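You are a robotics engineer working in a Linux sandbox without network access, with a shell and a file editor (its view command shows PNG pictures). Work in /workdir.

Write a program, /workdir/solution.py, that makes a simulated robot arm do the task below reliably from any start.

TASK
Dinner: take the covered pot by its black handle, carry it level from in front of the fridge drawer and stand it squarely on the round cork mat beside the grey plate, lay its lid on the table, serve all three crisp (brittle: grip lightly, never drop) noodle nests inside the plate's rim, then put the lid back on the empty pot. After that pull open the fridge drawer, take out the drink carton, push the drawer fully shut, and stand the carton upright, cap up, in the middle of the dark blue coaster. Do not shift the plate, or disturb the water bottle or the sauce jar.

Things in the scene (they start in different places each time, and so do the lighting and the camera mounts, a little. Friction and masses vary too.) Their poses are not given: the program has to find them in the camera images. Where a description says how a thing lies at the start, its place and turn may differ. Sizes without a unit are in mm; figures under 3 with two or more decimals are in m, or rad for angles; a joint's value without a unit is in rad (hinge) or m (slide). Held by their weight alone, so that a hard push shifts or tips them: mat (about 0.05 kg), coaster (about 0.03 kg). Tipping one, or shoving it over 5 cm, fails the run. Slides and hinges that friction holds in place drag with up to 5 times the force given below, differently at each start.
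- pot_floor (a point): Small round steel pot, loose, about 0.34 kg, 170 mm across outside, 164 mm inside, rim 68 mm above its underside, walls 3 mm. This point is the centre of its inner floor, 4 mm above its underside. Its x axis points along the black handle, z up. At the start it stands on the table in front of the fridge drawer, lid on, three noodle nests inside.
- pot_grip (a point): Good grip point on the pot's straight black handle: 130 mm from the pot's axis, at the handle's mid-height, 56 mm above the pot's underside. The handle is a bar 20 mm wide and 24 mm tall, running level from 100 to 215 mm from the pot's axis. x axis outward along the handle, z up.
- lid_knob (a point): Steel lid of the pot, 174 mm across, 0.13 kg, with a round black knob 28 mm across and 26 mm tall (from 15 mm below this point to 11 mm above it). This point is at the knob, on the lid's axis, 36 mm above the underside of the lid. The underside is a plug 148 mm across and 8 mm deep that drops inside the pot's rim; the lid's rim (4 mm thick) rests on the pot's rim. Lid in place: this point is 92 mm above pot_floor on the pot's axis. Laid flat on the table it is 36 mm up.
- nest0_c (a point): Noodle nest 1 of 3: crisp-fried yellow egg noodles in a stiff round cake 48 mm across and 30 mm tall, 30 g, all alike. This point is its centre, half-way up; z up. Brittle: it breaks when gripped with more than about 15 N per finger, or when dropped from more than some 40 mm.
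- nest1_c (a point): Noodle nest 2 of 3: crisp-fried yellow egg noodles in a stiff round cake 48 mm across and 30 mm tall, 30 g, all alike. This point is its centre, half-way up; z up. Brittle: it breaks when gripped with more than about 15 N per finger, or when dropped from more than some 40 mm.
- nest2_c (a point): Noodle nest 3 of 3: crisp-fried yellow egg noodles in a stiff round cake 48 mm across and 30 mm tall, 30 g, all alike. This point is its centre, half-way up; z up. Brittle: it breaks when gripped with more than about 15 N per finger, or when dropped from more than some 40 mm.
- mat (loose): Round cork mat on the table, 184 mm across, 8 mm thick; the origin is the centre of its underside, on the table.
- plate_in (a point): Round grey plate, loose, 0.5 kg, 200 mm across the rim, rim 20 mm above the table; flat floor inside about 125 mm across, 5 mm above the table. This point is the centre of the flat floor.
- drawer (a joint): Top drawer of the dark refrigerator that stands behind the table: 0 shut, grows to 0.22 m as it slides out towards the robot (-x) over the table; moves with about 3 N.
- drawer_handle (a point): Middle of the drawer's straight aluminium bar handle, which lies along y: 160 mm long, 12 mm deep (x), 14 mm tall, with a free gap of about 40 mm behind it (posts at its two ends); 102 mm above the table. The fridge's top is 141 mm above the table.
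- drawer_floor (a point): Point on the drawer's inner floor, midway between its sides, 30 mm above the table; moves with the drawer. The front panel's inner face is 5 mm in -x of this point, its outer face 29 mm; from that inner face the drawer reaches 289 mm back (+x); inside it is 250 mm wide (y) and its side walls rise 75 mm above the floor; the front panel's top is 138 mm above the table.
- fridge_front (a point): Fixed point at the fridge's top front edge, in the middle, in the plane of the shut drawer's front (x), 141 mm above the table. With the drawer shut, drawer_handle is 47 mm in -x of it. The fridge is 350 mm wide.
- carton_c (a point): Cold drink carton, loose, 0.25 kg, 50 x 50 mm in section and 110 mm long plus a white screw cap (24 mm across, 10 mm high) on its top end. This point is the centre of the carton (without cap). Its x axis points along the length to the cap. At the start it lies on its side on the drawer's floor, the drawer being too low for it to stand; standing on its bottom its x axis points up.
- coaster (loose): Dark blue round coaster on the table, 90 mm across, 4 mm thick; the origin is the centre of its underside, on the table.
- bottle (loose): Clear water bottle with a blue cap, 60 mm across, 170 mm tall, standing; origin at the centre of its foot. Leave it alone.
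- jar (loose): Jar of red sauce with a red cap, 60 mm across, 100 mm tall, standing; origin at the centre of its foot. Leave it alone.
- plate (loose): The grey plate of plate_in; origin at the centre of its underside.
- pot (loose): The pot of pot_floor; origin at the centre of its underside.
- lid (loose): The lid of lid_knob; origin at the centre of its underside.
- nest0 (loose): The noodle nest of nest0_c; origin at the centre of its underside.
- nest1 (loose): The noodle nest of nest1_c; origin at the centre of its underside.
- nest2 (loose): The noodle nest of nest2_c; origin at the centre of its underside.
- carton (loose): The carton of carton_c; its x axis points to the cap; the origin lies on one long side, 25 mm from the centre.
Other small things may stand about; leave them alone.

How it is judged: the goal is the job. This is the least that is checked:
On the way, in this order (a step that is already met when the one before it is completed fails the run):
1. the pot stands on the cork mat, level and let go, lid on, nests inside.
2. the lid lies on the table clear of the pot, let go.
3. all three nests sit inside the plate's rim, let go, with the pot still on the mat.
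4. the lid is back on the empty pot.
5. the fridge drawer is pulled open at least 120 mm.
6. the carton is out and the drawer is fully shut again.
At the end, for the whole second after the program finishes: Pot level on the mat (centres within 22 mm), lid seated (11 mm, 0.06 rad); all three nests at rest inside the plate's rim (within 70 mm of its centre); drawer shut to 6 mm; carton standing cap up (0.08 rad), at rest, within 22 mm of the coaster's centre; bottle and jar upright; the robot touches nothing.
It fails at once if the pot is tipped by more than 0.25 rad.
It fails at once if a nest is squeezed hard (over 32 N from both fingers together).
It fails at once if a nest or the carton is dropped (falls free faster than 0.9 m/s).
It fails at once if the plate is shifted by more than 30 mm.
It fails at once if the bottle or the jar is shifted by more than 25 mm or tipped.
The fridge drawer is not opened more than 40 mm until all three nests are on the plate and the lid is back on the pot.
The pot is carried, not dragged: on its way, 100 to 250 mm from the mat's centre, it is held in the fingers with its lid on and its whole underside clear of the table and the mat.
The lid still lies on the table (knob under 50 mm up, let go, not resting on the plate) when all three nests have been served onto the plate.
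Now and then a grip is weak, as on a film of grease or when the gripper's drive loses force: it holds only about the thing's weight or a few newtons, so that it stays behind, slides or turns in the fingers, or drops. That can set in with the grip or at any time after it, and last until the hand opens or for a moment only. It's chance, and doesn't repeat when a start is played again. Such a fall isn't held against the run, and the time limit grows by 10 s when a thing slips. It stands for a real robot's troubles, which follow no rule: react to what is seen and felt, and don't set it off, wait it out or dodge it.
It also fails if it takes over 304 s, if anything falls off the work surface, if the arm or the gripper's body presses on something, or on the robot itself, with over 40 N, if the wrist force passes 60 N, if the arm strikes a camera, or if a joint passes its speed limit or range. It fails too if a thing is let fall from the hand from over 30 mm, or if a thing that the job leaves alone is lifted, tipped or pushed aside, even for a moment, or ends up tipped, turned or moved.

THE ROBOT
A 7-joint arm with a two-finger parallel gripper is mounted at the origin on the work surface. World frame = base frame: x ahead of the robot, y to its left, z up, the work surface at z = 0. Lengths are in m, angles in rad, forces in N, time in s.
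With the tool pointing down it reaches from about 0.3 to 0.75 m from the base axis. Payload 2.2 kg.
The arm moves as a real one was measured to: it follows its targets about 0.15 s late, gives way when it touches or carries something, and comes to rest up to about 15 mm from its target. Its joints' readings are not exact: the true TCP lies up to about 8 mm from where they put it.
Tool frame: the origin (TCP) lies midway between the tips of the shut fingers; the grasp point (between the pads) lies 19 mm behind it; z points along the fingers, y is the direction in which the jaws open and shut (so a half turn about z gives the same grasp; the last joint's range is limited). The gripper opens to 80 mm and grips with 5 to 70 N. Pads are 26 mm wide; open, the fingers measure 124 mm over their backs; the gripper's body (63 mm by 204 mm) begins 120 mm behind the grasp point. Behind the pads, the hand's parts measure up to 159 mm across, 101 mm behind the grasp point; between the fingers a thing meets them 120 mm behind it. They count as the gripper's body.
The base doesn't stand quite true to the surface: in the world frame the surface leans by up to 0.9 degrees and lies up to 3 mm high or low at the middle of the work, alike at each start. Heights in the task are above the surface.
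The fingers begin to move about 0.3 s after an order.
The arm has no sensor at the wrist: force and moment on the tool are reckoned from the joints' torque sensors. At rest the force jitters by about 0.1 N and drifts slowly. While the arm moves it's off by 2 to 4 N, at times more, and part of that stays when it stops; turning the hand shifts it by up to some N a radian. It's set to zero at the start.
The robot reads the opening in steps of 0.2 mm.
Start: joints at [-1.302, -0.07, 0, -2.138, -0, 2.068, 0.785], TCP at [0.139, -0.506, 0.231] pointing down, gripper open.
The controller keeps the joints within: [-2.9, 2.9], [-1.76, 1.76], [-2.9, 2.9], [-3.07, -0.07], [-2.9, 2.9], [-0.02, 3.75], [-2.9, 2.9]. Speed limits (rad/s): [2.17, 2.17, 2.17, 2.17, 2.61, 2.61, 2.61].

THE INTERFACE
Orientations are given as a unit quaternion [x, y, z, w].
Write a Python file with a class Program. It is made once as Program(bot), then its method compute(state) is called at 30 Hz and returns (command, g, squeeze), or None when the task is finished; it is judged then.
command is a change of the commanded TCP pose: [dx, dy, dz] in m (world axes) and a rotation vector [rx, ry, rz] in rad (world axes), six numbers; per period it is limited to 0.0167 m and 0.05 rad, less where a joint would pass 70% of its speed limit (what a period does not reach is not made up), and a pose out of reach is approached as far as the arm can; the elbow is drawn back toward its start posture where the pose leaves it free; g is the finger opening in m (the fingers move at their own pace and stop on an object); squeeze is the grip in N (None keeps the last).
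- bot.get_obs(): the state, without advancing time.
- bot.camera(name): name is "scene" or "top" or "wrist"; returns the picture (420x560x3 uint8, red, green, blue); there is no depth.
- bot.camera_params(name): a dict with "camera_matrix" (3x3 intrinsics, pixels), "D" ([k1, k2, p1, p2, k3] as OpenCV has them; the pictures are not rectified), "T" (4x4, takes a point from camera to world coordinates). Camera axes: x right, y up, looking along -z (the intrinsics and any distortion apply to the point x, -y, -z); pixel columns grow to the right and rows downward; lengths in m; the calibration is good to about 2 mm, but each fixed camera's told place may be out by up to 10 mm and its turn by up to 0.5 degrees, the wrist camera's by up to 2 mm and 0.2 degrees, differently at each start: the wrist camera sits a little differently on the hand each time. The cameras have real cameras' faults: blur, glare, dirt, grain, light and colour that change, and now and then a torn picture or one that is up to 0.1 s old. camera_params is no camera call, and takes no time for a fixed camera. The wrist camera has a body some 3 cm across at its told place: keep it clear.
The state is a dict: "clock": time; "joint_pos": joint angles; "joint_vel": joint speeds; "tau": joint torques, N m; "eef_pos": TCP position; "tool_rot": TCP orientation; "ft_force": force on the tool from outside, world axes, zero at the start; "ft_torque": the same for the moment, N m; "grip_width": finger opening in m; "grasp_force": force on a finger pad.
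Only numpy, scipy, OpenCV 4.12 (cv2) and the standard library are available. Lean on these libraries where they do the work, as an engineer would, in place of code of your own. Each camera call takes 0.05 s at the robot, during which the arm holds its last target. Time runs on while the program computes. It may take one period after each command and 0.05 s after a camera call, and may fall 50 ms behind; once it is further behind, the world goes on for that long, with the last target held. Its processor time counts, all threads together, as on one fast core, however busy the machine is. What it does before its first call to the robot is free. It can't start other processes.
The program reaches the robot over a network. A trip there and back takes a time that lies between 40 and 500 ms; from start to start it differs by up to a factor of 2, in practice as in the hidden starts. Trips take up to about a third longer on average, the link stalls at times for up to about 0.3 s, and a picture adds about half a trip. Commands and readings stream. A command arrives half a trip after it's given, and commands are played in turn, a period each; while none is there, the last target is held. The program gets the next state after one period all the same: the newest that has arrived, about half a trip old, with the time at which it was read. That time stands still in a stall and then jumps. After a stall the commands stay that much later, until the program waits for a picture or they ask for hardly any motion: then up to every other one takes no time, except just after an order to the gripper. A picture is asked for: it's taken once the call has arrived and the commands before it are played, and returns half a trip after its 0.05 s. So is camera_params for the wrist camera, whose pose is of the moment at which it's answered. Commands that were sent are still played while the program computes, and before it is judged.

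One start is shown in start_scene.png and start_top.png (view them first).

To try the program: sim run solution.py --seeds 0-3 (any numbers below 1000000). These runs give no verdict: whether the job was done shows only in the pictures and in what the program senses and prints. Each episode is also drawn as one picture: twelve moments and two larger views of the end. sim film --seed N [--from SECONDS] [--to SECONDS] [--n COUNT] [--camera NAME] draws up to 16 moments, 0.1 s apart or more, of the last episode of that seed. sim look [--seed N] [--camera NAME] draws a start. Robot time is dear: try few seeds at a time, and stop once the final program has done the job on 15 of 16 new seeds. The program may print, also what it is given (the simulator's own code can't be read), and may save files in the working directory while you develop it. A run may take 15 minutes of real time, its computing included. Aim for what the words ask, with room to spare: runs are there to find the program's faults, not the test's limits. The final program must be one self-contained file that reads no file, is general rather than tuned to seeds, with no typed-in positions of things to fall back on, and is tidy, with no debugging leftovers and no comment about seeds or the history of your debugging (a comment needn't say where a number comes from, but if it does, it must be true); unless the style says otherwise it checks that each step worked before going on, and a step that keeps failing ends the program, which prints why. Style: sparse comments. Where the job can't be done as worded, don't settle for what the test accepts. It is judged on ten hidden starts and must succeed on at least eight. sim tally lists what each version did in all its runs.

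```bash
cd /workdir; ls -la; sim --help; nproc; python3 -c "import cv2,scipy,numpy;print(cv2.__version__,scipy.__version__,numpy.__version__)"
```

View /workdir/start_scene.png

View /workdir/start_top.png

```text
total 640
drwxr-xr-x  3 agent agent   4096 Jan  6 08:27 .
drwxr-xr-x 23 root  root    4096 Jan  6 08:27 ..
drwxr-xr-x  2 agent agent   4096 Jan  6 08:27 pics
-rw-r--r--  1 agent agent 343752 Jan  1  1970 start_scene.png
-rw-r--r--  1 agent agent 295745 Jan  1  1970 start_top.png
usage: sim [-h] {run,look,film,tally} ...

positional arguments:
  {run,look,film,tally}

options:
  -h, --help            show this help message and exit
4
4.12.0 1.16.1 2.3.5
```

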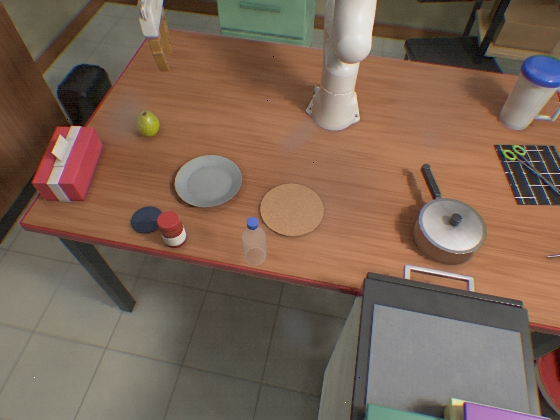

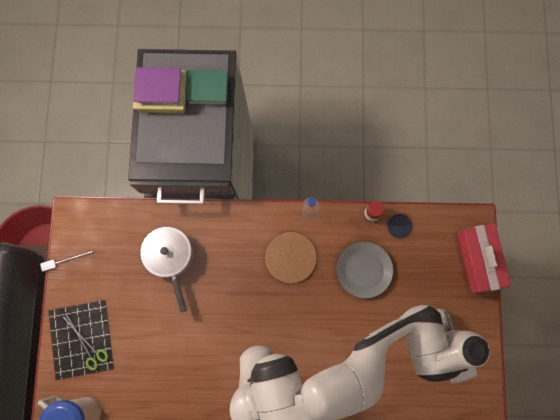

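```bash
cd /workdir; for c in run look film tally; do sim $c --help; done; ls pics; for s in 1 2 3 4 5 6; do sim look --seed $s --camera top; done; ls pics
```

```text
usage: sim run [-h] [--seeds SEEDS] [--film] program

positional arguments:
  program

options:
  -h, --help     show this help message and exit
  --seeds SEEDS
  --film
usage: sim look [-h] [--seed SEED] [--camera CAMERA]

options:
  -h, --help       show this help message and exit
  --seed SEED
  --camera CAMERA
usage: sim film [-h] [--seed SEED] [--from START] [--to STOP] [--n N]
                [--camera CAMERA]

options:
  -h, --help       show this help message and exit
  --seed SEED
  --from START
  --to STOP
  --n N
  --camera CAMERA
usage: sim tally [-h] [program]

positional arguments:
  program

options:
  -h, --help  show this help message and exit
picture: /workdir/pics/look_1.png
picture: /workdir/pics/look_2.png
picture: /workdir/pics/look_3.png
picture: /workdir/pics/look_4.png
picture: /workdir/pics/look_5.png
picture: /workdir/pics/look_6.png
look_1.png
look_2.png
look_3.png
look_4.png
look_5.png
look_6.png
```

```bash
cd /workdir; python3 -c "
import cv2,numpy as np
im=[cv2.imread(f'pics/look_{i}.png') for i in range(1,7)]
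print(im[0].shape)
cv2.imwrite('pics/m.png',np.vstack([np.hstack(im[:3]),np.hstack(im[3:])]))"; sim look --seed 1 --camera wrist
```

View /workdir/pics/m.png

View /workdir/pics/look_1.png

```text
(420, 560, 3)
picture: /workdir/pics/look_7.png
```

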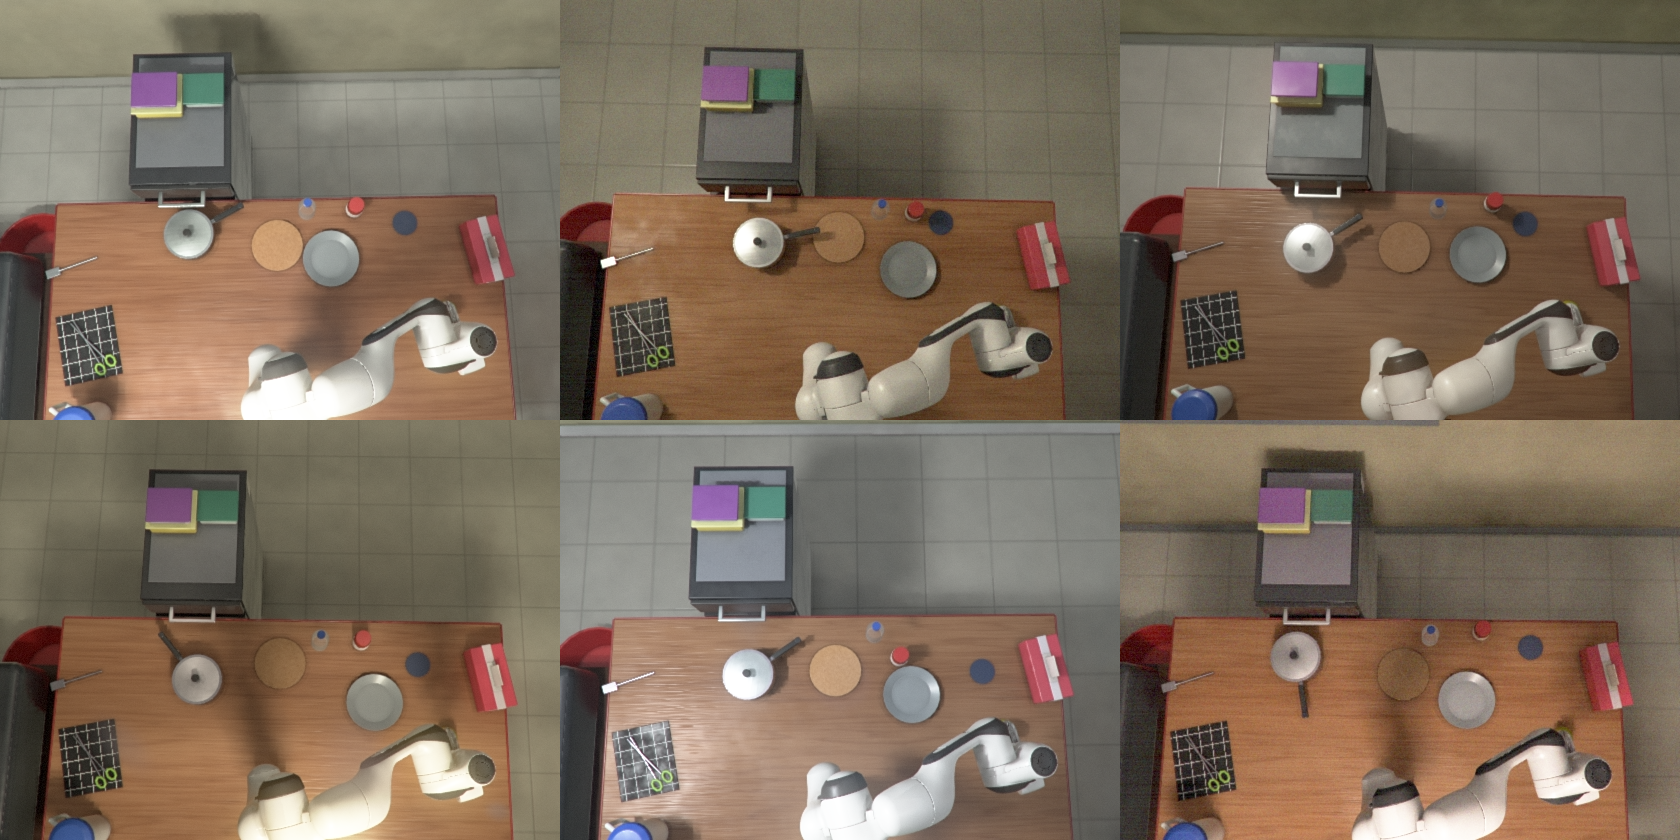

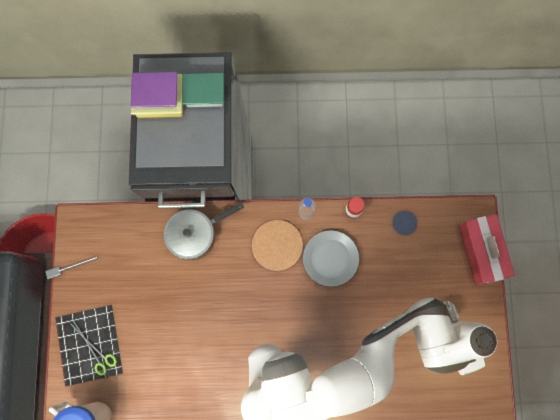

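```bash
cd /workdir; mkdir -p dev; cat > dev/p0.py <<'E'
import numpy as np, cv2, pickle, time
class Program:
    def __init__(s,bot):
        s.bot=bot; s.n=0
    def compute(s,st):
        b=s.bot
        d={'st':st}
        for c in ('top','scene','wrist'):
            d[c]=[b.camera(c) for _ in range(3)]; d[c+'_p']=b.camera_params(c)
        print(st); print({k:v for k,v in d.items() if k.endswith('_p')})
        print(b.get_obs()['clock'])
        pickle.dump(d,open('/workdir/dev/s_%d.pkl'%(abs(hash(d['top_p']['T'].tobytes()))%100000),'wb'))
        return None
E
sim run dev/p0.py --seeds 0-1; ls dev pics
for s in $(seq 10 33); do sim look --seed $s --camera top; done >/dev/null; ls pics
```

View /workdir/pics/look_7.png

```text
seed 0: ran (2.36 s)
  peaks (forces smoothed over 0.04 s; joint_speed as a share of its limit): {'wrist_N': 0.07, 'joint_speed': 0.0}
  printed:
    {'clock': 0.0, 'joint_pos': array([-1.30200119e+00, -7.08796620e-02,  2.50114336e-06, -2.14112737e+00,
            5.23535743e-08,  2.06784438e+00,  7.85002550e-01]), 'joint_vel': array([-7.74446446e-04, -2.71367694e-04, -6.15124647e-04, -9.80802312e-05,
            4.53820187e-04,  8.41833030e-04, -1.27326264e-05]), 'tau': array([ -0.08229039, -27.78583484,  -0.13500051,  23.26619061,
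             0.55904744,   2.55923507,   0.08595809]), 'eef_pos': array([ 0.13909843, -0.5049603 ,  0.23004639]), 'tool_rot': array([ 7.95477254e-01, -6.05982256e-01, -9.55938493e-04, -7.28132843e-04]), 'ft_force': array([0., 0., 0.]), 'ft_torque': array([-0.00141101, -0.00091269, -0.00212238]), 'grasp_force': 0.0, 'grip_width': 0.08048000000000001}
    {'top_p': {'camera_matrix': array([[529.43333333,   0.        , 294.2       ],
           [  0.        , 529.43333333, 221.98333333],
           [  0.        ,   0.        ,   1.        ]]), 'D': array([-0.0024,  0.    ,  0.    ,  0.    ,  0.    ]), 'T': array([[-0.01015183,  0.98601198, -0.166365  ,  0.22341436],
           [-0.99991364, -0.01139865, -0.00654139, -0.08307219],
           [-0.00834623,  0.16628423,  0.98604254,  1.86741232],
           [ 0.        ,  0.        ,  0.        ,  1.        ]])}, 'scene_p': {'camera_matrix': array([[403.4275    ,   0.        , 281.775     ],
           [  0.        , 403.29916667, 209.22583333],
           [  0.        ,   0.        ,   1.        ]]), 'D': array([ 7.630e-03, -4.988e-02, -9.000e-05, -4.700e-04,  3.309e-02]), 'T': array([[-0.18375948, -0.81887778,  0.54375696,  1.07552647],
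           [ 0.98281975, -0.1627713 ,  0.08701065,  0.03648371],
           [ 0.01725694,  0.55040411,  0.83472002,  0.98243105],
           [ 0.        ,  0.        ,  0.        ,  1.        ]])}, 'wrist_p': {'camera_matrix': array([[430.5   ,   0.    , 279.5875],
           [  0.    , 430.5   , 182.8125],
           [  0.    ,   0.    ,   1.    ]]), 'D': array([ 0.16, -0.22,  0.  ,  0.  ,  0.  ]), 'T': array([[-9.63770425e-01,  2.57142014e-01,  7.08840743e-02,
             1.74950591e-01],
           [-2.66732073e-01, -9.29863020e-01, -2.53394485e-01,
            -5.75413509e-01],
           [ 7.54111192e-04, -2.63121167e-01,  9.64762501e-01,
             4.14346860e-01],
           [ 0.00000000e+00,  0.00000000e+00,  0.00000000e+00,
             1.00000000e+00]])}}
    1.0417
seed 1: ran (2.33 s)
  peaks (forces smoothed over 0.04 s; joint_speed as a share of its limit): {'wrist_N': 0.07, 'joint_speed': 0.0}
  printed:
    {'clock': 0.0, 'joint_pos': array([-1.30199957e+00, -7.08781769e-02,  2.41216212e-07, -2.14112899e+00,
            5.10124081e-07,  2.06784867e+00,  7.84999347e-01]), 'joint_vel': array([-6.81677633e-04, -3.57681251e-05,  5.95224689e-04,  4.50735514e-04,
            5.33453561e-04,  3.60290468e-04,  1.69018387e-04]), 'tau': array([ -0.08145712, -27.77963451,  -0.13201978,  23.27357141,
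             0.56457061,   2.56161643,   0.08586101]), 'eef_pos': array([ 0.13909836, -0.50496084,  0.23004524]), 'tool_rot': array([ 7.95477967e-01, -6.05981322e-01, -9.55294185e-04, -7.27998267e-04]), 'ft_force': array([0., 0., 0.]), 'ft_torque': array([ 0.00209438, -0.00479185,  0.00141772]), 'grasp_force': 0.0, 'grip_width': 0.08048000000000001}
    {'top_p': {'camera_matrix': array([[529.43333333,   0.        , 294.2       ],
           [  0.        , 529.43333333, 221.98333333],
           [  0.        ,   0.        ,   1.        ]]), 'D': array([-0.0024,  0.    ,  0.    ,  0.    ,  0.    ]), 'T': array([[-0.01975803,  0.98493065, -0.17181744,  0.200957  ],
           [-0.9996625 , -0.02236051, -0.01322445, -0.07114056],
           [-0.01686709,  0.17149816,  0.98504004,  1.88539144],
           [ 0.        ,  0.        ,  0.        ,  1.        ]])}, 'scene_p': {'camera_matrix': array([[403.4275    ,   0.        , 281.775     ],
           [  0.        , 403.29916667, 209.22583333],
           [  0.        ,   0.        ,   1.        ]]), 'D': array([ 7.630e-03, -4.988e-02, -9.000e-05, -4.700e-04,  3.309e-02]), 'T': array([[-0.13366754, -0.81943834,  0.55736325,  1.08006035],
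           [ 0.99089255, -0.11974653,  0.06158509,  0.0165941 ],
           [ 0.01627713,  0.56051902,  0.82798157,  0.94005788],
           [ 0.        ,  0.        ,  0.        ,  1.        ]])}, 'wrist_p': {'camera_matrix': array([[430.5   ,   0.    , 279.5875],
           [  0.    , 430.5   , 182.8125],
           [  0.    ,   0.    ,   1.    ]]), 'D': array([ 0.16, -0.22,  0.  ,  0.  ,  0.  ]), 'T': array([[-9.63770359e-01,  2.57142247e-01,  7.08841371e-02,
             1.74952206e-01],
           [-2.66732314e-01, -9.29862938e-01, -2.53394533e-01,
            -5.75413252e-01],
           [ 7.54092522e-04, -2.63121230e-01,  9.64762484e-01,
             4.14347863e-01],
           [ 0.00000000e+00,  0.00000000e+00,  0.00000000e+00,
             1.00000000e+00]])}}
    1.0167
2 run
dev:
p0.py
s_58460.pkl
s_96101.pkl

pics:
look_1.png
look_2.png
look_3.png
look_4.png
look_5.png
look_6.png
look_7.png
m.png
look_1.png
look_10.png
look_11.png
look_12.png
look_13.png
look_14.png
look_15.png
look_16.png
look_17.png
look_18.png
look_19.png
look_2.png
look_20.png
look_21.png
look_22.png
look_23.png
look_24.png
look_25.png
look_26.png
look_27.png
look_28.png
look_29.png
look_3.png
look_30.png
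look_31.png
look_4.png
look_5.png
look_6.png
look_7.png
look_8.png
look_9.png
m.png
```

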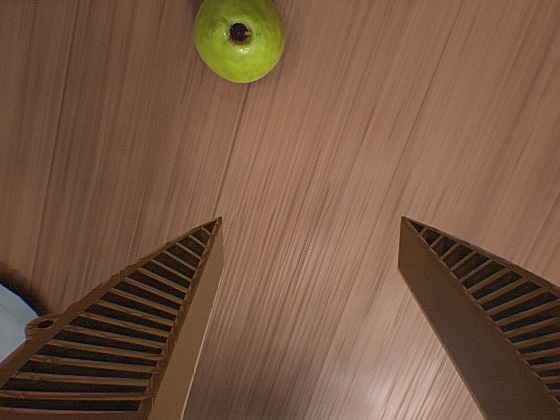

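```bash
cd /workdir; python3 -c "
import cv2,numpy as np
im=[cv2.imread(f'pics/look_{i}.png')[150:370,70:490] for i in range(8,32)]
cv2.imwrite('pics/m.png',np.vstack([np.hstack(im[i*4:i*4+4]) for i in range(6)]))
import pickle
from scipy.spatial.transform import Rotation as R
for f in ['s_58460','s_96101']:
  d=pickle.load(open(f'dev/{f}.pkl','rb'))
  T=np.eye(4);T[:3,:3]=R.from_quat(d['st']['tool_rot']).as_matrix();T[:3,3]=d['st']['eef_pos']
  print(T.round(4));print((np.linalg.inv(T)@d['wrist_p']['T']).round(5))
"
```

View /workdir/pics/m.png

```text
[[ 2.656e-01 -9.641e-01 -6.000e-04  1.391e-01]
 [-9.641e-01 -2.656e-01  2.300e-03 -5.050e-01]
 [-2.400e-03  0.000e+00 -1.000e+00  2.300e-01]
 [ 0.000e+00  0.000e+00  0.000e+00  1.000e+00]]
[[ 1.2000e-03  9.6539e-01  2.6080e-01  7.7000e-02]
 [ 1.0000e+00 -9.6000e-04 -1.0400e-03 -1.5850e-02]
 [-7.6000e-04  2.6080e-01 -9.6539e-01 -1.8449e-01]
 [ 0.0000e+00  0.0000e+00  0.0000e+00  1.0000e+00]]
[[ 2.656e-01 -9.641e-01 -6.000e-04  1.391e-01]
 [-9.641e-01 -2.656e-01  2.300e-03 -5.050e-01]
 [-2.400e-03 -0.000e+00 -1.000e+00  2.300e-01]
 [ 0.000e+00  0.000e+00  0.000e+00  1.000e+00]]
[[ 1.2000e-03  9.6539e-01  2.6080e-01  7.7000e-02]
 [ 1.0000e+00 -9.6000e-04 -1.0400e-03 -1.5860e-02]
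 [-7.6000e-04  2.6080e-01 -9.6539e-01 -1.8449e-01]
 [ 0.0000e+00  0.0000e+00  0.0000e+00  1.0000e+00]]
```

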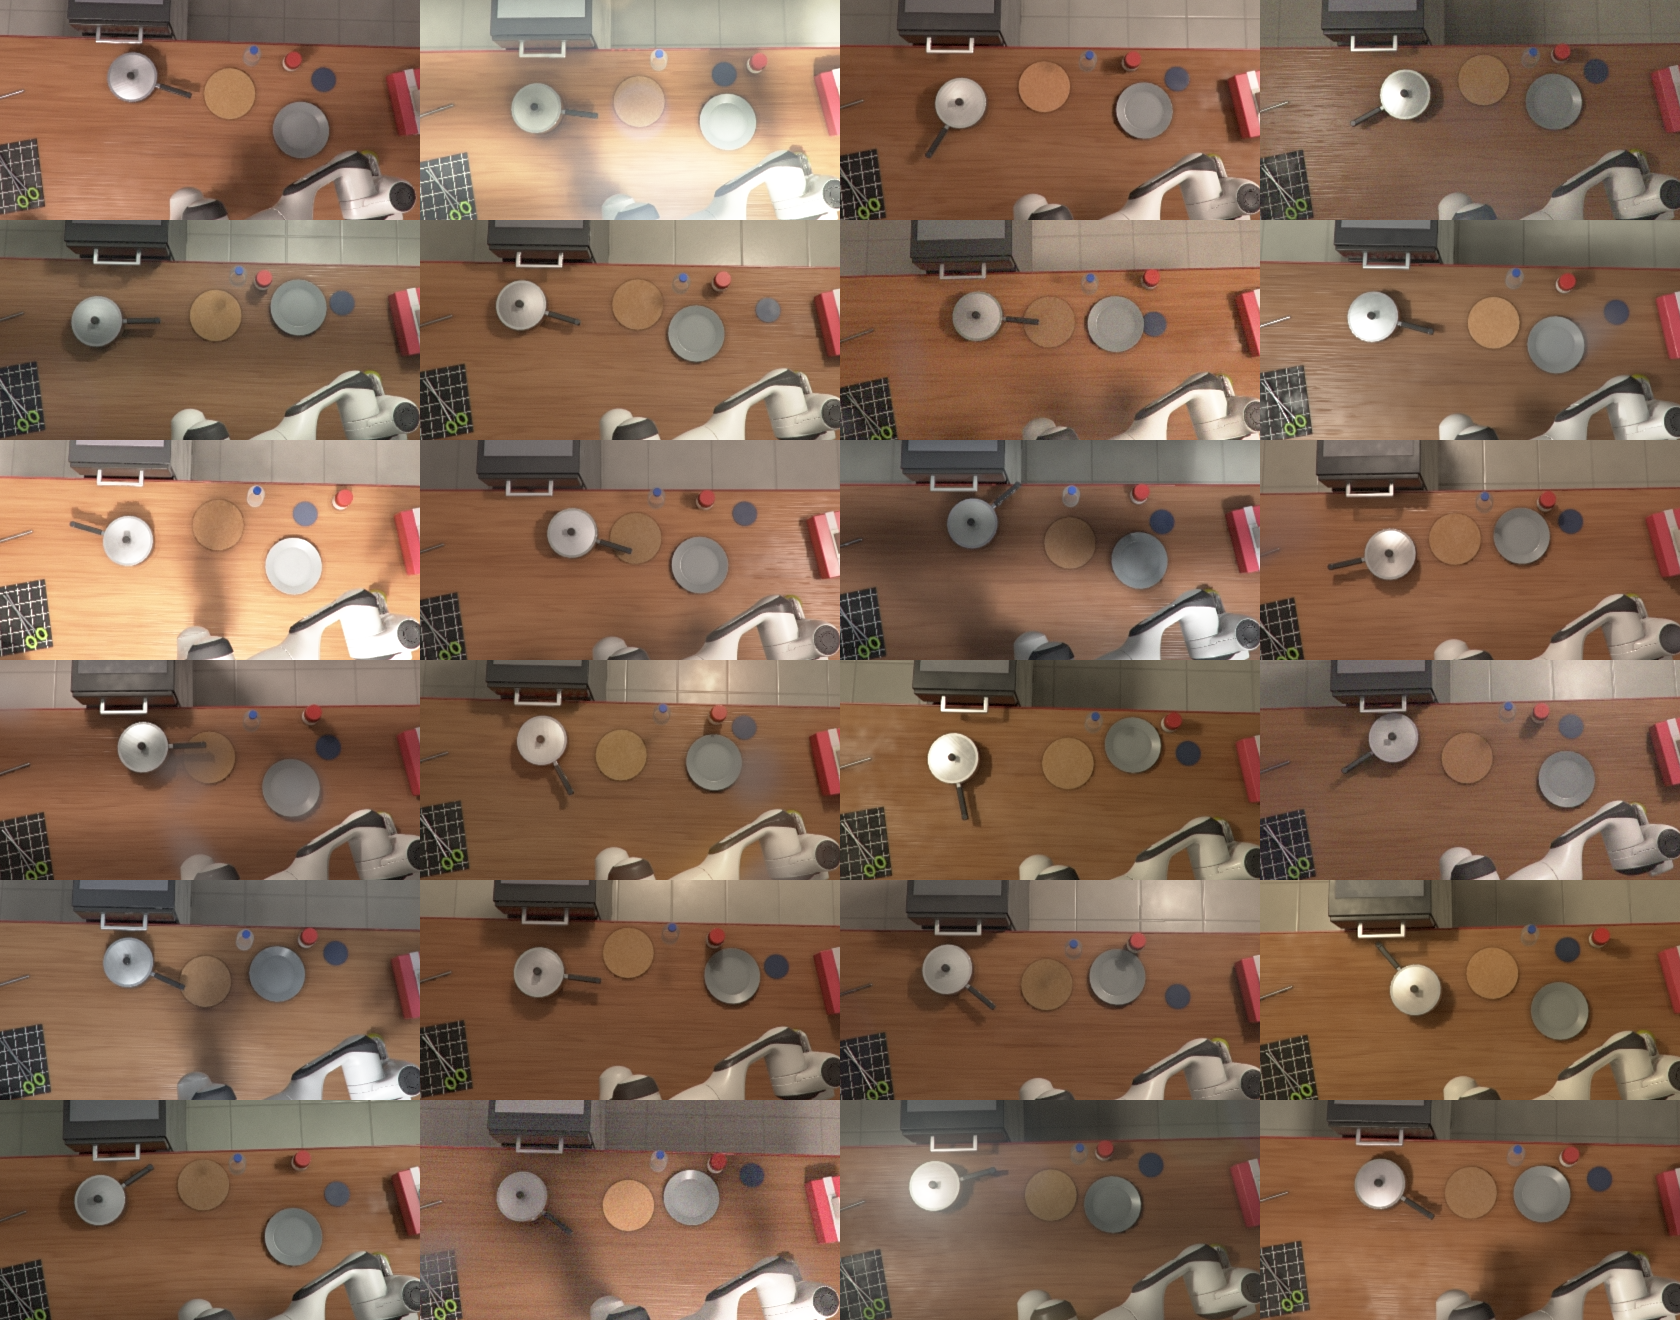

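```bash
cd /workdir; mkdir -p dev/tops; for i in 1 2 3 4 5 6 $(seq 8 31); do cp pics/look_$i.png dev/tops/; done; cat > dev/t1.py <<'E'
import numpy as np,cv2,pickle
from scipy.spatial.transform import Rotation as R
DH=[(0,.333,0),(0,0,-np.pi/2),(0,.316,np.pi/2),(.0825,0,np.pi/2),(-.0825,.384,-np.pi/2),(0,0,np.pi/2),(.088,0,np.pi/2)]
def fk(q):
    T=np.eye(4)
    for (a,d,al),t in zip(DH,q):
        c,s,ca,sa=np.cos(t),np.sin(t),np.cos(al),np.sin(al)
        T=T@np.array([[c,-s,0,a],[s*ca,c*ca,-sa,-sa*d],[s*sa,c*sa,ca,ca*d],[0,0,0,1]])
    return T
d=pickle.load(open('dev/s_58460.pkl','rb'))
T=np.eye(4);T[:3,:3]=R.from_quat(d['st']['tool_rot']).as_matrix();T[:3,3]=d['st']['eef_pos']
print((np.linalg.inv(fk(d['st']['joint_pos']))@T).round(5))
def proj(P,p):
    T=p['T'];c=(P-T[:3,3])@T[:3,:3]*[1,-1,-1]
    return cv2.projectPoints(c.reshape(-1,3),np.zeros(3),np.zeros(3),p['camera_matrix'],p['D'])[0].reshape(P.shape[:-1]+(2,))
out=[]
for f in ['s_58460','s_96101']:
  d=pickle.load(open(f'dev/{f}.pkl','rb'))
  row=[]
  for cam in ['top','scene']:
    X,Y=np.meshgrid(np.arange(.9,.1,-.002),np.arange(.8,-.8,-.002),indexing='ij')
    uv=proj(np.stack([X,Y,0*X],-1),d[cam+'_p']).astype(np.float32)
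    o=cv2.remap(d[cam][0],uv[...,0],uv[...,1],cv2.INTER_CUBIC)[...,::-1].copy()
    for k in range(0,400,50): o[k,::4]=255
    for k in range(0,800,50): o[::4,k]=255
    row.append(o)
  out.append(np.hstack(row))
cv2.imwrite('pics/m.png',np.vstack(out))
E
python3 dev/t1.py
```

View /workdir/pics/m.png

```text
[[ 0.70739  0.70683 -0.      -0.     ]
 [-0.70683  0.70739 -0.      -0.     ]
 [ 0.       0.       1.       0.3123 ]
 [ 0.       0.       0.       1.     ]]
```

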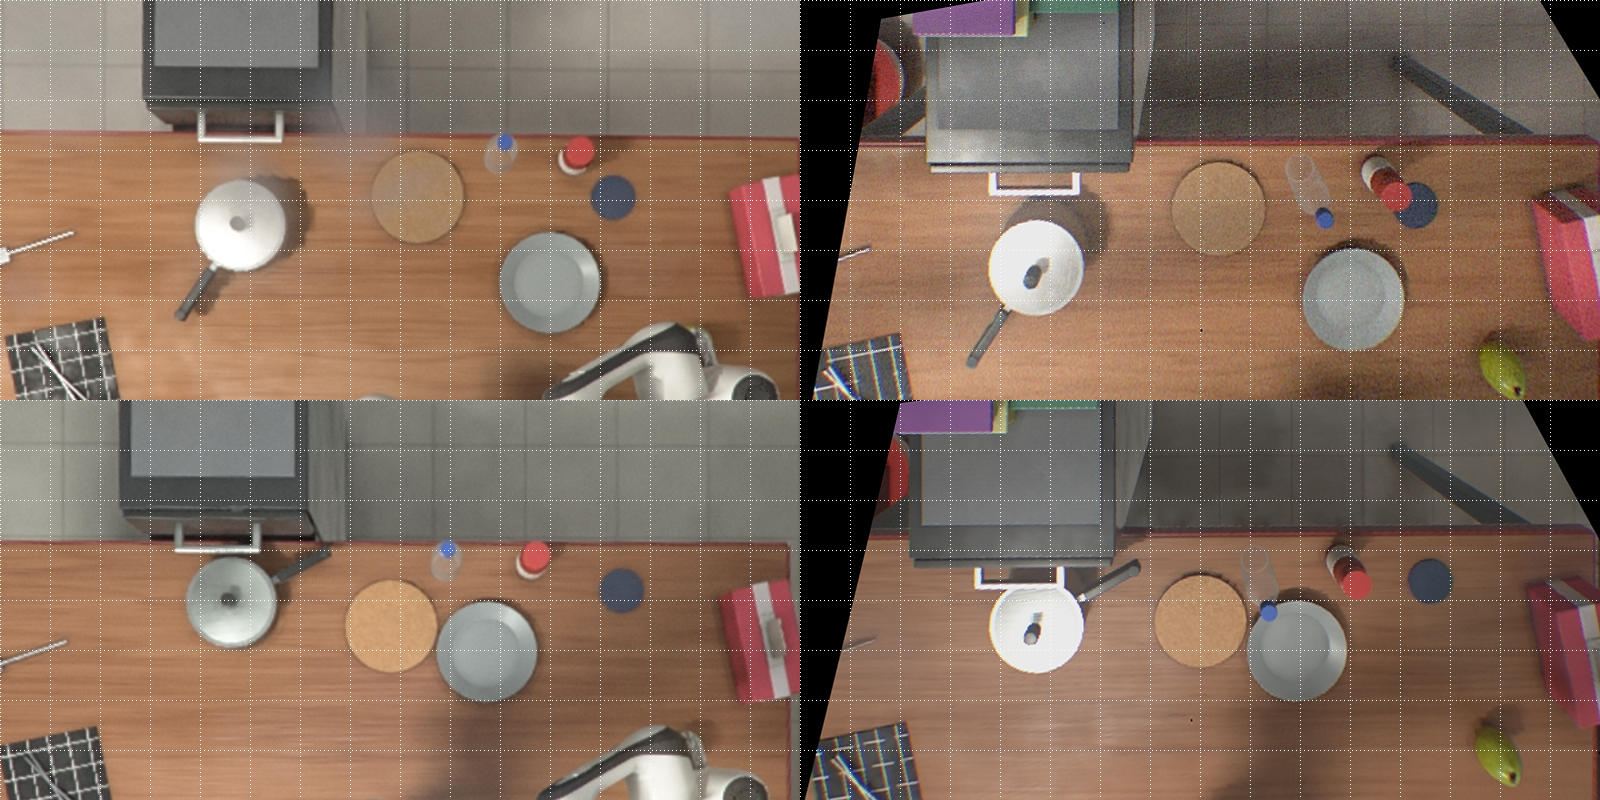

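```bash
cd /workdir; cat > dev/vis.py <<'E'
import cv2
import numpy as np
from scipy import ndimage, optimize
from scipy.spatial.transform import Rotation as Rot
cv2.setNumThreads(1)
def unit(a):
    return np.stack([np.cos(a), np.sin(a), np.zeros_like(a)], -1)

class View:
    def __init__(self, image, params):
        self.image = image.astype(np.float32)
        self.K, self.D, self.T = params["camera_matrix"], params["D"], params["T"]
        self.eye = self.T[:3, 3]
        self.valid = np.ones(image.shape[:2], np.float32)

    def project(self, pts):
        c = (np.asarray(pts) - self.eye) @ self.T[:3, :3]
        depth = np.maximum(-c[..., 2], 1e-3)
        x, y = c[..., 0] / depth, -c[..., 1] / depth
        k1, k2, p1, p2, k3 = self.D
        r2 = np.minimum(x * x + y * y, 0.9)
        f = 1 + r2 * (k1 + r2 * (k2 + r2 * k3))
        u = x * f + 2 * p1 * x * y + p2 * (r2 + 2 * x * x)
        v = y * f + 2 * p2 * x * y + p1 * (r2 + 2 * y * y)
        return np.stack([u * self.K[0, 0] + self.K[0, 2], v * self.K[1, 1] + self.K[1, 2]], -1)

    def sample(self, pts):
        uv = self.project(pts).astype(np.float32)
        colour = cv2.remap(self.image, uv, None, cv2.INTER_LINEAR, borderMode=cv2.BORDER_REPLICATE)
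        return colour, cv2.remap(self.valid, uv, None, cv2.INTER_LINEAR) > 0.99

class Plan:
    def __init__(self, view, centre, half, z, step):
        hx, hy = np.broadcast_to(half, 2)
        self.x = centre[0] + np.arange(-hx, hx, step)
        self.y = centre[1] + np.arange(-hy, hy, step)
        self.z, self.step = z, step
        X, Y = np.meshgrid(self.x, self.y, indexing="ij")
        self.pts = np.stack([X, Y, np.full_like(X, z)], -1)
        rgb, self.valid = view.sample(self.pts)
        self.log = np.log(cv2.GaussianBlur(rgb, (0, 0), 1.0) + 12)
        self.light = self.log.mean(-1)
        self.warm = self.log[..., 0] - self.log[..., 2]
        self.red = self.log[..., 0] - self.log[..., 1]
    def kernel(self, reach):
        n = int(reach / self.step) + 2
        a = np.arange(-n, n + 1) * self.step
        return np.meshgrid(a, a, indexing="ij")
    def mean(self, img, r0, r1):
        r = np.hypot(*self.kernel(r1))
        k = ((r >= r0) & (r <= r1)).astype(np.float32)
        return cv2.filter2D(img, -1, k / k.sum())
    def ring(self, radius):
        g = np.stack([self.light, 1.5 * self.warm, 1.5*self.red], -1)
        gx, gy = (cv2.Sobel(g, -1, *d, scale=1 / 8) for d in ((0, 1), (1, 0)))
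        norm = self.valid / ((gx * gx + gy * gy).sum(-1) + 0.02 ** 2)
        c, s = (gx * gx - gy * gy).sum(-1) * norm, (2 * gx * gy).sum(-1) * norm
        X, Y = self.kernel(radius + 2 * self.step)
        w = np.exp(-0.5 * ((np.hypot(X, Y) - radius) / self.step) ** 2)
        w, a = w / w.sum(), 2 * np.arctan2(Y, X)
        return cv2.filter2D(c, -1, w * np.cos(a),borderType=cv2.BORDER_CONSTANT) + cv2.filter2D(s, -1, w * np.sin(a),borderType=cv2.BORDER_CONSTANT)
    def best(self, score):
        i = np.unravel_index(np.argmax(score), score.shape)
        return self.pts[i].copy(), float(score[i])
E
cat > dev/t2.py <<'E'
import sys,glob,pickle,time; sys.path.insert(0,'dev')
from vis import *
p=pickle.load(open('dev/s_96101.pkl','rb'))['top_p']
def ramp(v,a,b): return np.clip((v-a)/(b-a),0,1)
def survey(v):
    C,H,S=(.45,0),(.3,.7),.003
    out={};sec={}
    def pick(n,P,s):
        out[n]=P.best(s); sec[n]=P.best(s*(np.linalg.norm(P.pts-out[n][0],axis=-1)>.05))[1]
    def away(P,names,r):
        return np.all([np.linalg.norm((P.pts-out[n][0])[...,:2],axis=-1)>r for n in names],0)
    P=Plan(v,C,H,.074,S); tw=np.median(P.warm[:120])
    grey=ramp(P.mean(P.warm,.03,.075)/tw,.75,.5)
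    knob=P.mean(P.light,.025,.05)-ndimage.minimum_filter(P.light,9)
    pick('pot',P,P.ring(.087)*grey*ramp(knob,.05,.35))
    P=Plan(v,C,H,.02,S)
    pick('plate',P,P.ring(.1)*ramp(P.mean(P.warm,0,.085)/tw,.75,.5)*away(P,['pot'],.15))
    P=Plan(v,C,H,.008,S)
    pick('mat',P,P.ring(.092)*ramp(P.mean(P.warm,0,.08)/tw,.3,.5)*away(P,['pot','plate'],.15))
    pick('coaster',P,P.ring(.045)*ramp(P.mean(P.warm,0,.035)/tw,.5,-.2)*away(P,['pot','plate','mat'],.115))
    P=Plan(v,C,H,.1,S)
    pick('jar',P,P.ring(.028)*ramp(P.mean(P.red,0,.02)-P.mean(P.red,.035,.05),.05,.5))
    k=lambda img,dx,w,l: np.roll(cv2.blur(img,(l,w)),dx,0)
    f=P.light-.5*P.warm
    ridge=np.minimum(k(f,0,3,3)-k(f,5,3,3),k(f,0,3,3)-k(f,-5,3,3))
    ridge=np.clip(ridge,-.1,.3)
    pick('bar',P,2*cv2.blur(ridge,(53,1))-cv2.blur(ridge,(73,1))*73/53)
    P=Plan(v,C,H,.17,S)
    pick('bottle',P,np.maximum(P.ring(.015),0)*ramp(P.mean(P.warm,0,.011),.2,-.8)*away(P,['coaster'],.06))
    a=np.arange(180)*np.pi/90
    r=np.linspace(.11,.205,20)
    o=np.array([-.022,-.005,0,.005,.022])
    pts=out['pot'][0]*[1,1,0]+[0,0,.066]+unit(a)[:,None,None]*r[:,None,None]+unit(a+np.pi/2)[:,None,None]*o[:,None]
    c,_=v.sample(pts.reshape(180,-1,3)); c=np.log(c+12).reshape(180,20,5,3)
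    f=c[...,0]+.5*(c[...,0]-c[...,2])
    s=np.clip(np.minimum(f[...,0],f[...,4])-f[...,1:4].mean(-1),-.2,.6).mean(1)
    i=s.argmax(); out['handle']=(out['pot'][0]+unit(a[i])*.2,s[i]); sec['handle']=np.roll(s,-i)[8:-8].max()
    return out,sec
ims=[]
for f in sorted(glob.glob('dev/tops/*')):
    im=cv2.imread(f); v=View(im[...,::-1],p); t=time.time(); o,sec=survey(v)
    print(f[-7:],'%.2f'%(time.time()-t),' '.join('%s %.2f/%.2f'%(k,o[k][1],sec[k]) for k in o))
    for k in o:
        u=v.project(o[k][0]).astype(int); cv2.circle(im,tuple(u),2,(0,255,0),-1); cv2.putText(im,k[:3],tuple(u),0,.4,(0,255,255))
    ims.append(im[170:340,90:450])
cv2.imwrite('pics/m.png',np.vstack([np.hstack(ims[i*5:i*5+5]) for i in range(6)]))
E
python3 dev/t2.py
```

View /workdir/pics/m.png

```text
k_1.png 0.91 pot 0.96/0.23 plate 0.98/0.31 mat 0.83/0.33 coaster 0.99/0.24 jar 0.91/0.26 bar 0.29/0.19 bottle 0.74/0.15 handle 0.46/0.07
_10.png 1.08 pot 0.97/0.21 plate 0.98/0.29 mat 0.87/0.35 coaster 0.86/0.13 jar 0.79/0.20 bar 0.29/0.26 bottle 0.60/0.08 handle 0.59/0.01
_11.png 1.13 pot 0.96/0.20 plate 0.97/0.28 mat 0.70/0.29 coaster 0.96/0.12 jar 0.92/0.21 bar 0.28/0.22 bottle 0.63/0.13 handle 0.15/0.06
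_12.png 1.13 pot 0.96/0.22 plate 0.97/0.28 mat 0.84/0.34 coaster 0.97/0.20 jar 0.81/0.30 bar 0.30/0.20 bottle 0.62/0.15 handle 0.52/0.10
_13.png 1.15 pot 0.97/0.25 plate 0.98/0.30 mat 0.66/0.32 coaster 0.70/0.13 jar 0.33/0.18 bar 0.29/0.18 bottle 0.63/0.07 handle 0.52/0.09
_14.png 1.15 pot 0.96/0.18 plate 0.95/0.29 mat 0.67/0.32 coaster 0.69/0.15 jar 0.85/0.14 bar 0.27/0.26 bottle 0.57/0.04 handle 0.60/0.02
_15.png 1.16 pot 0.97/0.22 plate 0.97/0.27 mat 0.89/0.36 coaster 0.98/0.19 jar 0.96/0.20 bar 0.29/0.18 bottle 0.72/0.11 handle 0.48/0.03
_16.png 1.10 pot 0.96/0.25 plate 0.98/0.28 mat 0.57/0.35 coaster 0.98/0.22 jar 0.74/0.29 bar 0.29/0.22 bottle 0.76/0.09 handle 0.60/0.02
_17.png 1.17 pot 0.97/0.16 plate 0.98/0.29 mat 0.70/0.32 coaster 0.82/0.16 jar 0.80/0.28 bar 0.28/0.26 bottle 0.57/0.07 handle 0.50/0.07
_18.png 0.91 pot 0.95/0.26 plate 0.97/0.25 mat 0.69/0.36 coaster 0.98/0.32 jar 0.90/0.31 bar 0.27/0.25 bottle 0.79/0.17 handle 0.40/0.03
_19.png 1.15 pot 0.95/0.18 plate 0.98/0.30 mat 0.73/0.33 coaster 0.95/0.14 jar 0.89/0.29 bar 0.30/0.24 bottle 0.47/0.08 handle 0.60/0.10
k_2.png 1.24 pot 0.96/0.18 plate 0.97/0.29 mat 0.66/0.41 coaster 0.96/0.13 jar 0.84/0.27 bar 0.28/0.27 bottle 0.62/0.13 handle 0.42/0.05
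_20.png 1.00 pot 0.96/0.24 plate 0.96/0.40 mat 0.53/0.30 coaster 0.98/0.13 jar 0.87/0.21 bar 0.28/0.18 bottle 0.67/0.09 handle 0.45/0.06
_21.png 1.15 pot 0.97/0.23 plate 0.96/0.30 mat 0.80/0.29 coaster 0.59/0.07 jar 0.49/0.29 bar 0.29/0.22 bottle 0.43/0.05 handle 0.40/0.06
_22.png 1.22 pot 0.96/0.23 plate 0.98/0.26 mat 0.87/0.29 coaster 0.92/0.10 jar 0.91/0.22 bar 0.29/0.26 bottle 0.56/0.09 handle 0.53/0.06
_23.png 1.05 pot 0.92/0.22 plate 0.97/0.30 mat 0.68/0.34 coaster 0.85/0.19 jar 0.76/0.31 bar 0.26/0.24 bottle 0.48/0.14 handle 0.30/0.04
_24.png 0.99 pot 0.97/0.23 plate 0.98/0.27 mat 0.66/0.43 coaster 0.98/0.35 jar 0.94/0.22 bar 0.29/0.26 bottle 0.77/0.21 handle 0.53/0.06
_25.png 1.03 pot 0.97/0.25 plate 0.97/0.30 mat 0.82/0.34 coaster 0.93/0.10 jar 0.90/0.27 bar 0.29/0.20 bottle 0.48/0.10 handle 0.60/0.02
_26.png 0.88 pot 0.97/0.25 plate 0.94/0.30 mat 0.79/0.36 coaster 0.89/0.17 jar 0.91/0.23 bar 0.28/0.25 bottle 0.54/0.10 handle 0.60/0.10
_27.png 0.92 pot 0.97/0.21 plate 0.98/0.29 mat 0.85/0.30 coaster 0.78/0.09 jar 0.93/0.15 bar 0.28/0.16 bottle 0.52/0.05 handle 0.43/0.03
_28.png 1.01 pot 0.96/0.19 plate 0.98/0.31 mat 0.85/0.33 coaster 0.95/0.24 jar 0.75/0.31 bar 0.26/0.25 bottle 0.66/0.13 handle 0.59/0.01
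_29.png 1.01 pot 0.93/0.17 plate 0.96/0.25 mat 0.85/0.30 coaster 0.95/0.15 jar 0.85/0.29 bar 0.27/0.27 bottle 0.65/0.17 handle 0.51/0.06
k_3.png 1.00 pot 0.94/0.37 plate 0.98/0.29 mat 0.75/0.30 coaster 0.98/0.16 jar 0.87/0.17 bar 0.29/0.15 bottle 0.69/0.15 handle 0.44/0.05
_30.png 0.95 pot 0.95/0.24 plate 0.97/0.30 mat 0.76/0.32 coaster 0.99/0.21 jar 0.93/0.22 bar 0.27/0.18 bottle 0.55/0.11 handle 0.20/0.03
_31.png 0.76 pot 0.97/0.22 plate 0.98/0.27 mat 0.87/0.38 coaster 0.95/0.12 jar 0.84/0.24 bar 0.29/0.27 bottle 0.66/0.08 handle 0.44/0.03
k_4.png 0.84 pot 0.97/0.22 plate 0.98/0.29 mat 0.71/0.42 coaster 0.98/0.13 jar 0.73/0.30 bar 0.29/0.28 bottle 0.53/0.10 handle 0.55/0.02
k_5.png 1.13 pot 0.96/0.23 plate 0.98/0.30 mat 0.88/0.33 coaster 0.99/0.35 jar 0.94/0.23 bar 0.29/0.18 bottle 0.84/0.21 handle 0.31/0.03
k_6.png 1.19 pot 0.97/0.19 plate 0.98/0.24 mat 0.56/0.34 coaster 0.98/0.16 jar 0.85/0.21 bar 0.28/0.27 bottle 0.56/0.12 handle 0.60/0.06
k_8.png 0.99 pot 0.97/0.20 plate 0.98/0.26 mat 0.82/0.39 coaster 0.99/0.13 jar 0.91/0.32 bar 0.30/0.26 bottle 0.67/0.09 handle 0.54/0.03
k_9.png 1.05 pot 0.94/0.14 plate 0.95/0.27 mat 0.66/0.34 coaster 0.98/0.32 jar 0.54/0.21 bar 0.26/0.16 bottle 0.54/0.18 handle 0.32/0.00
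```

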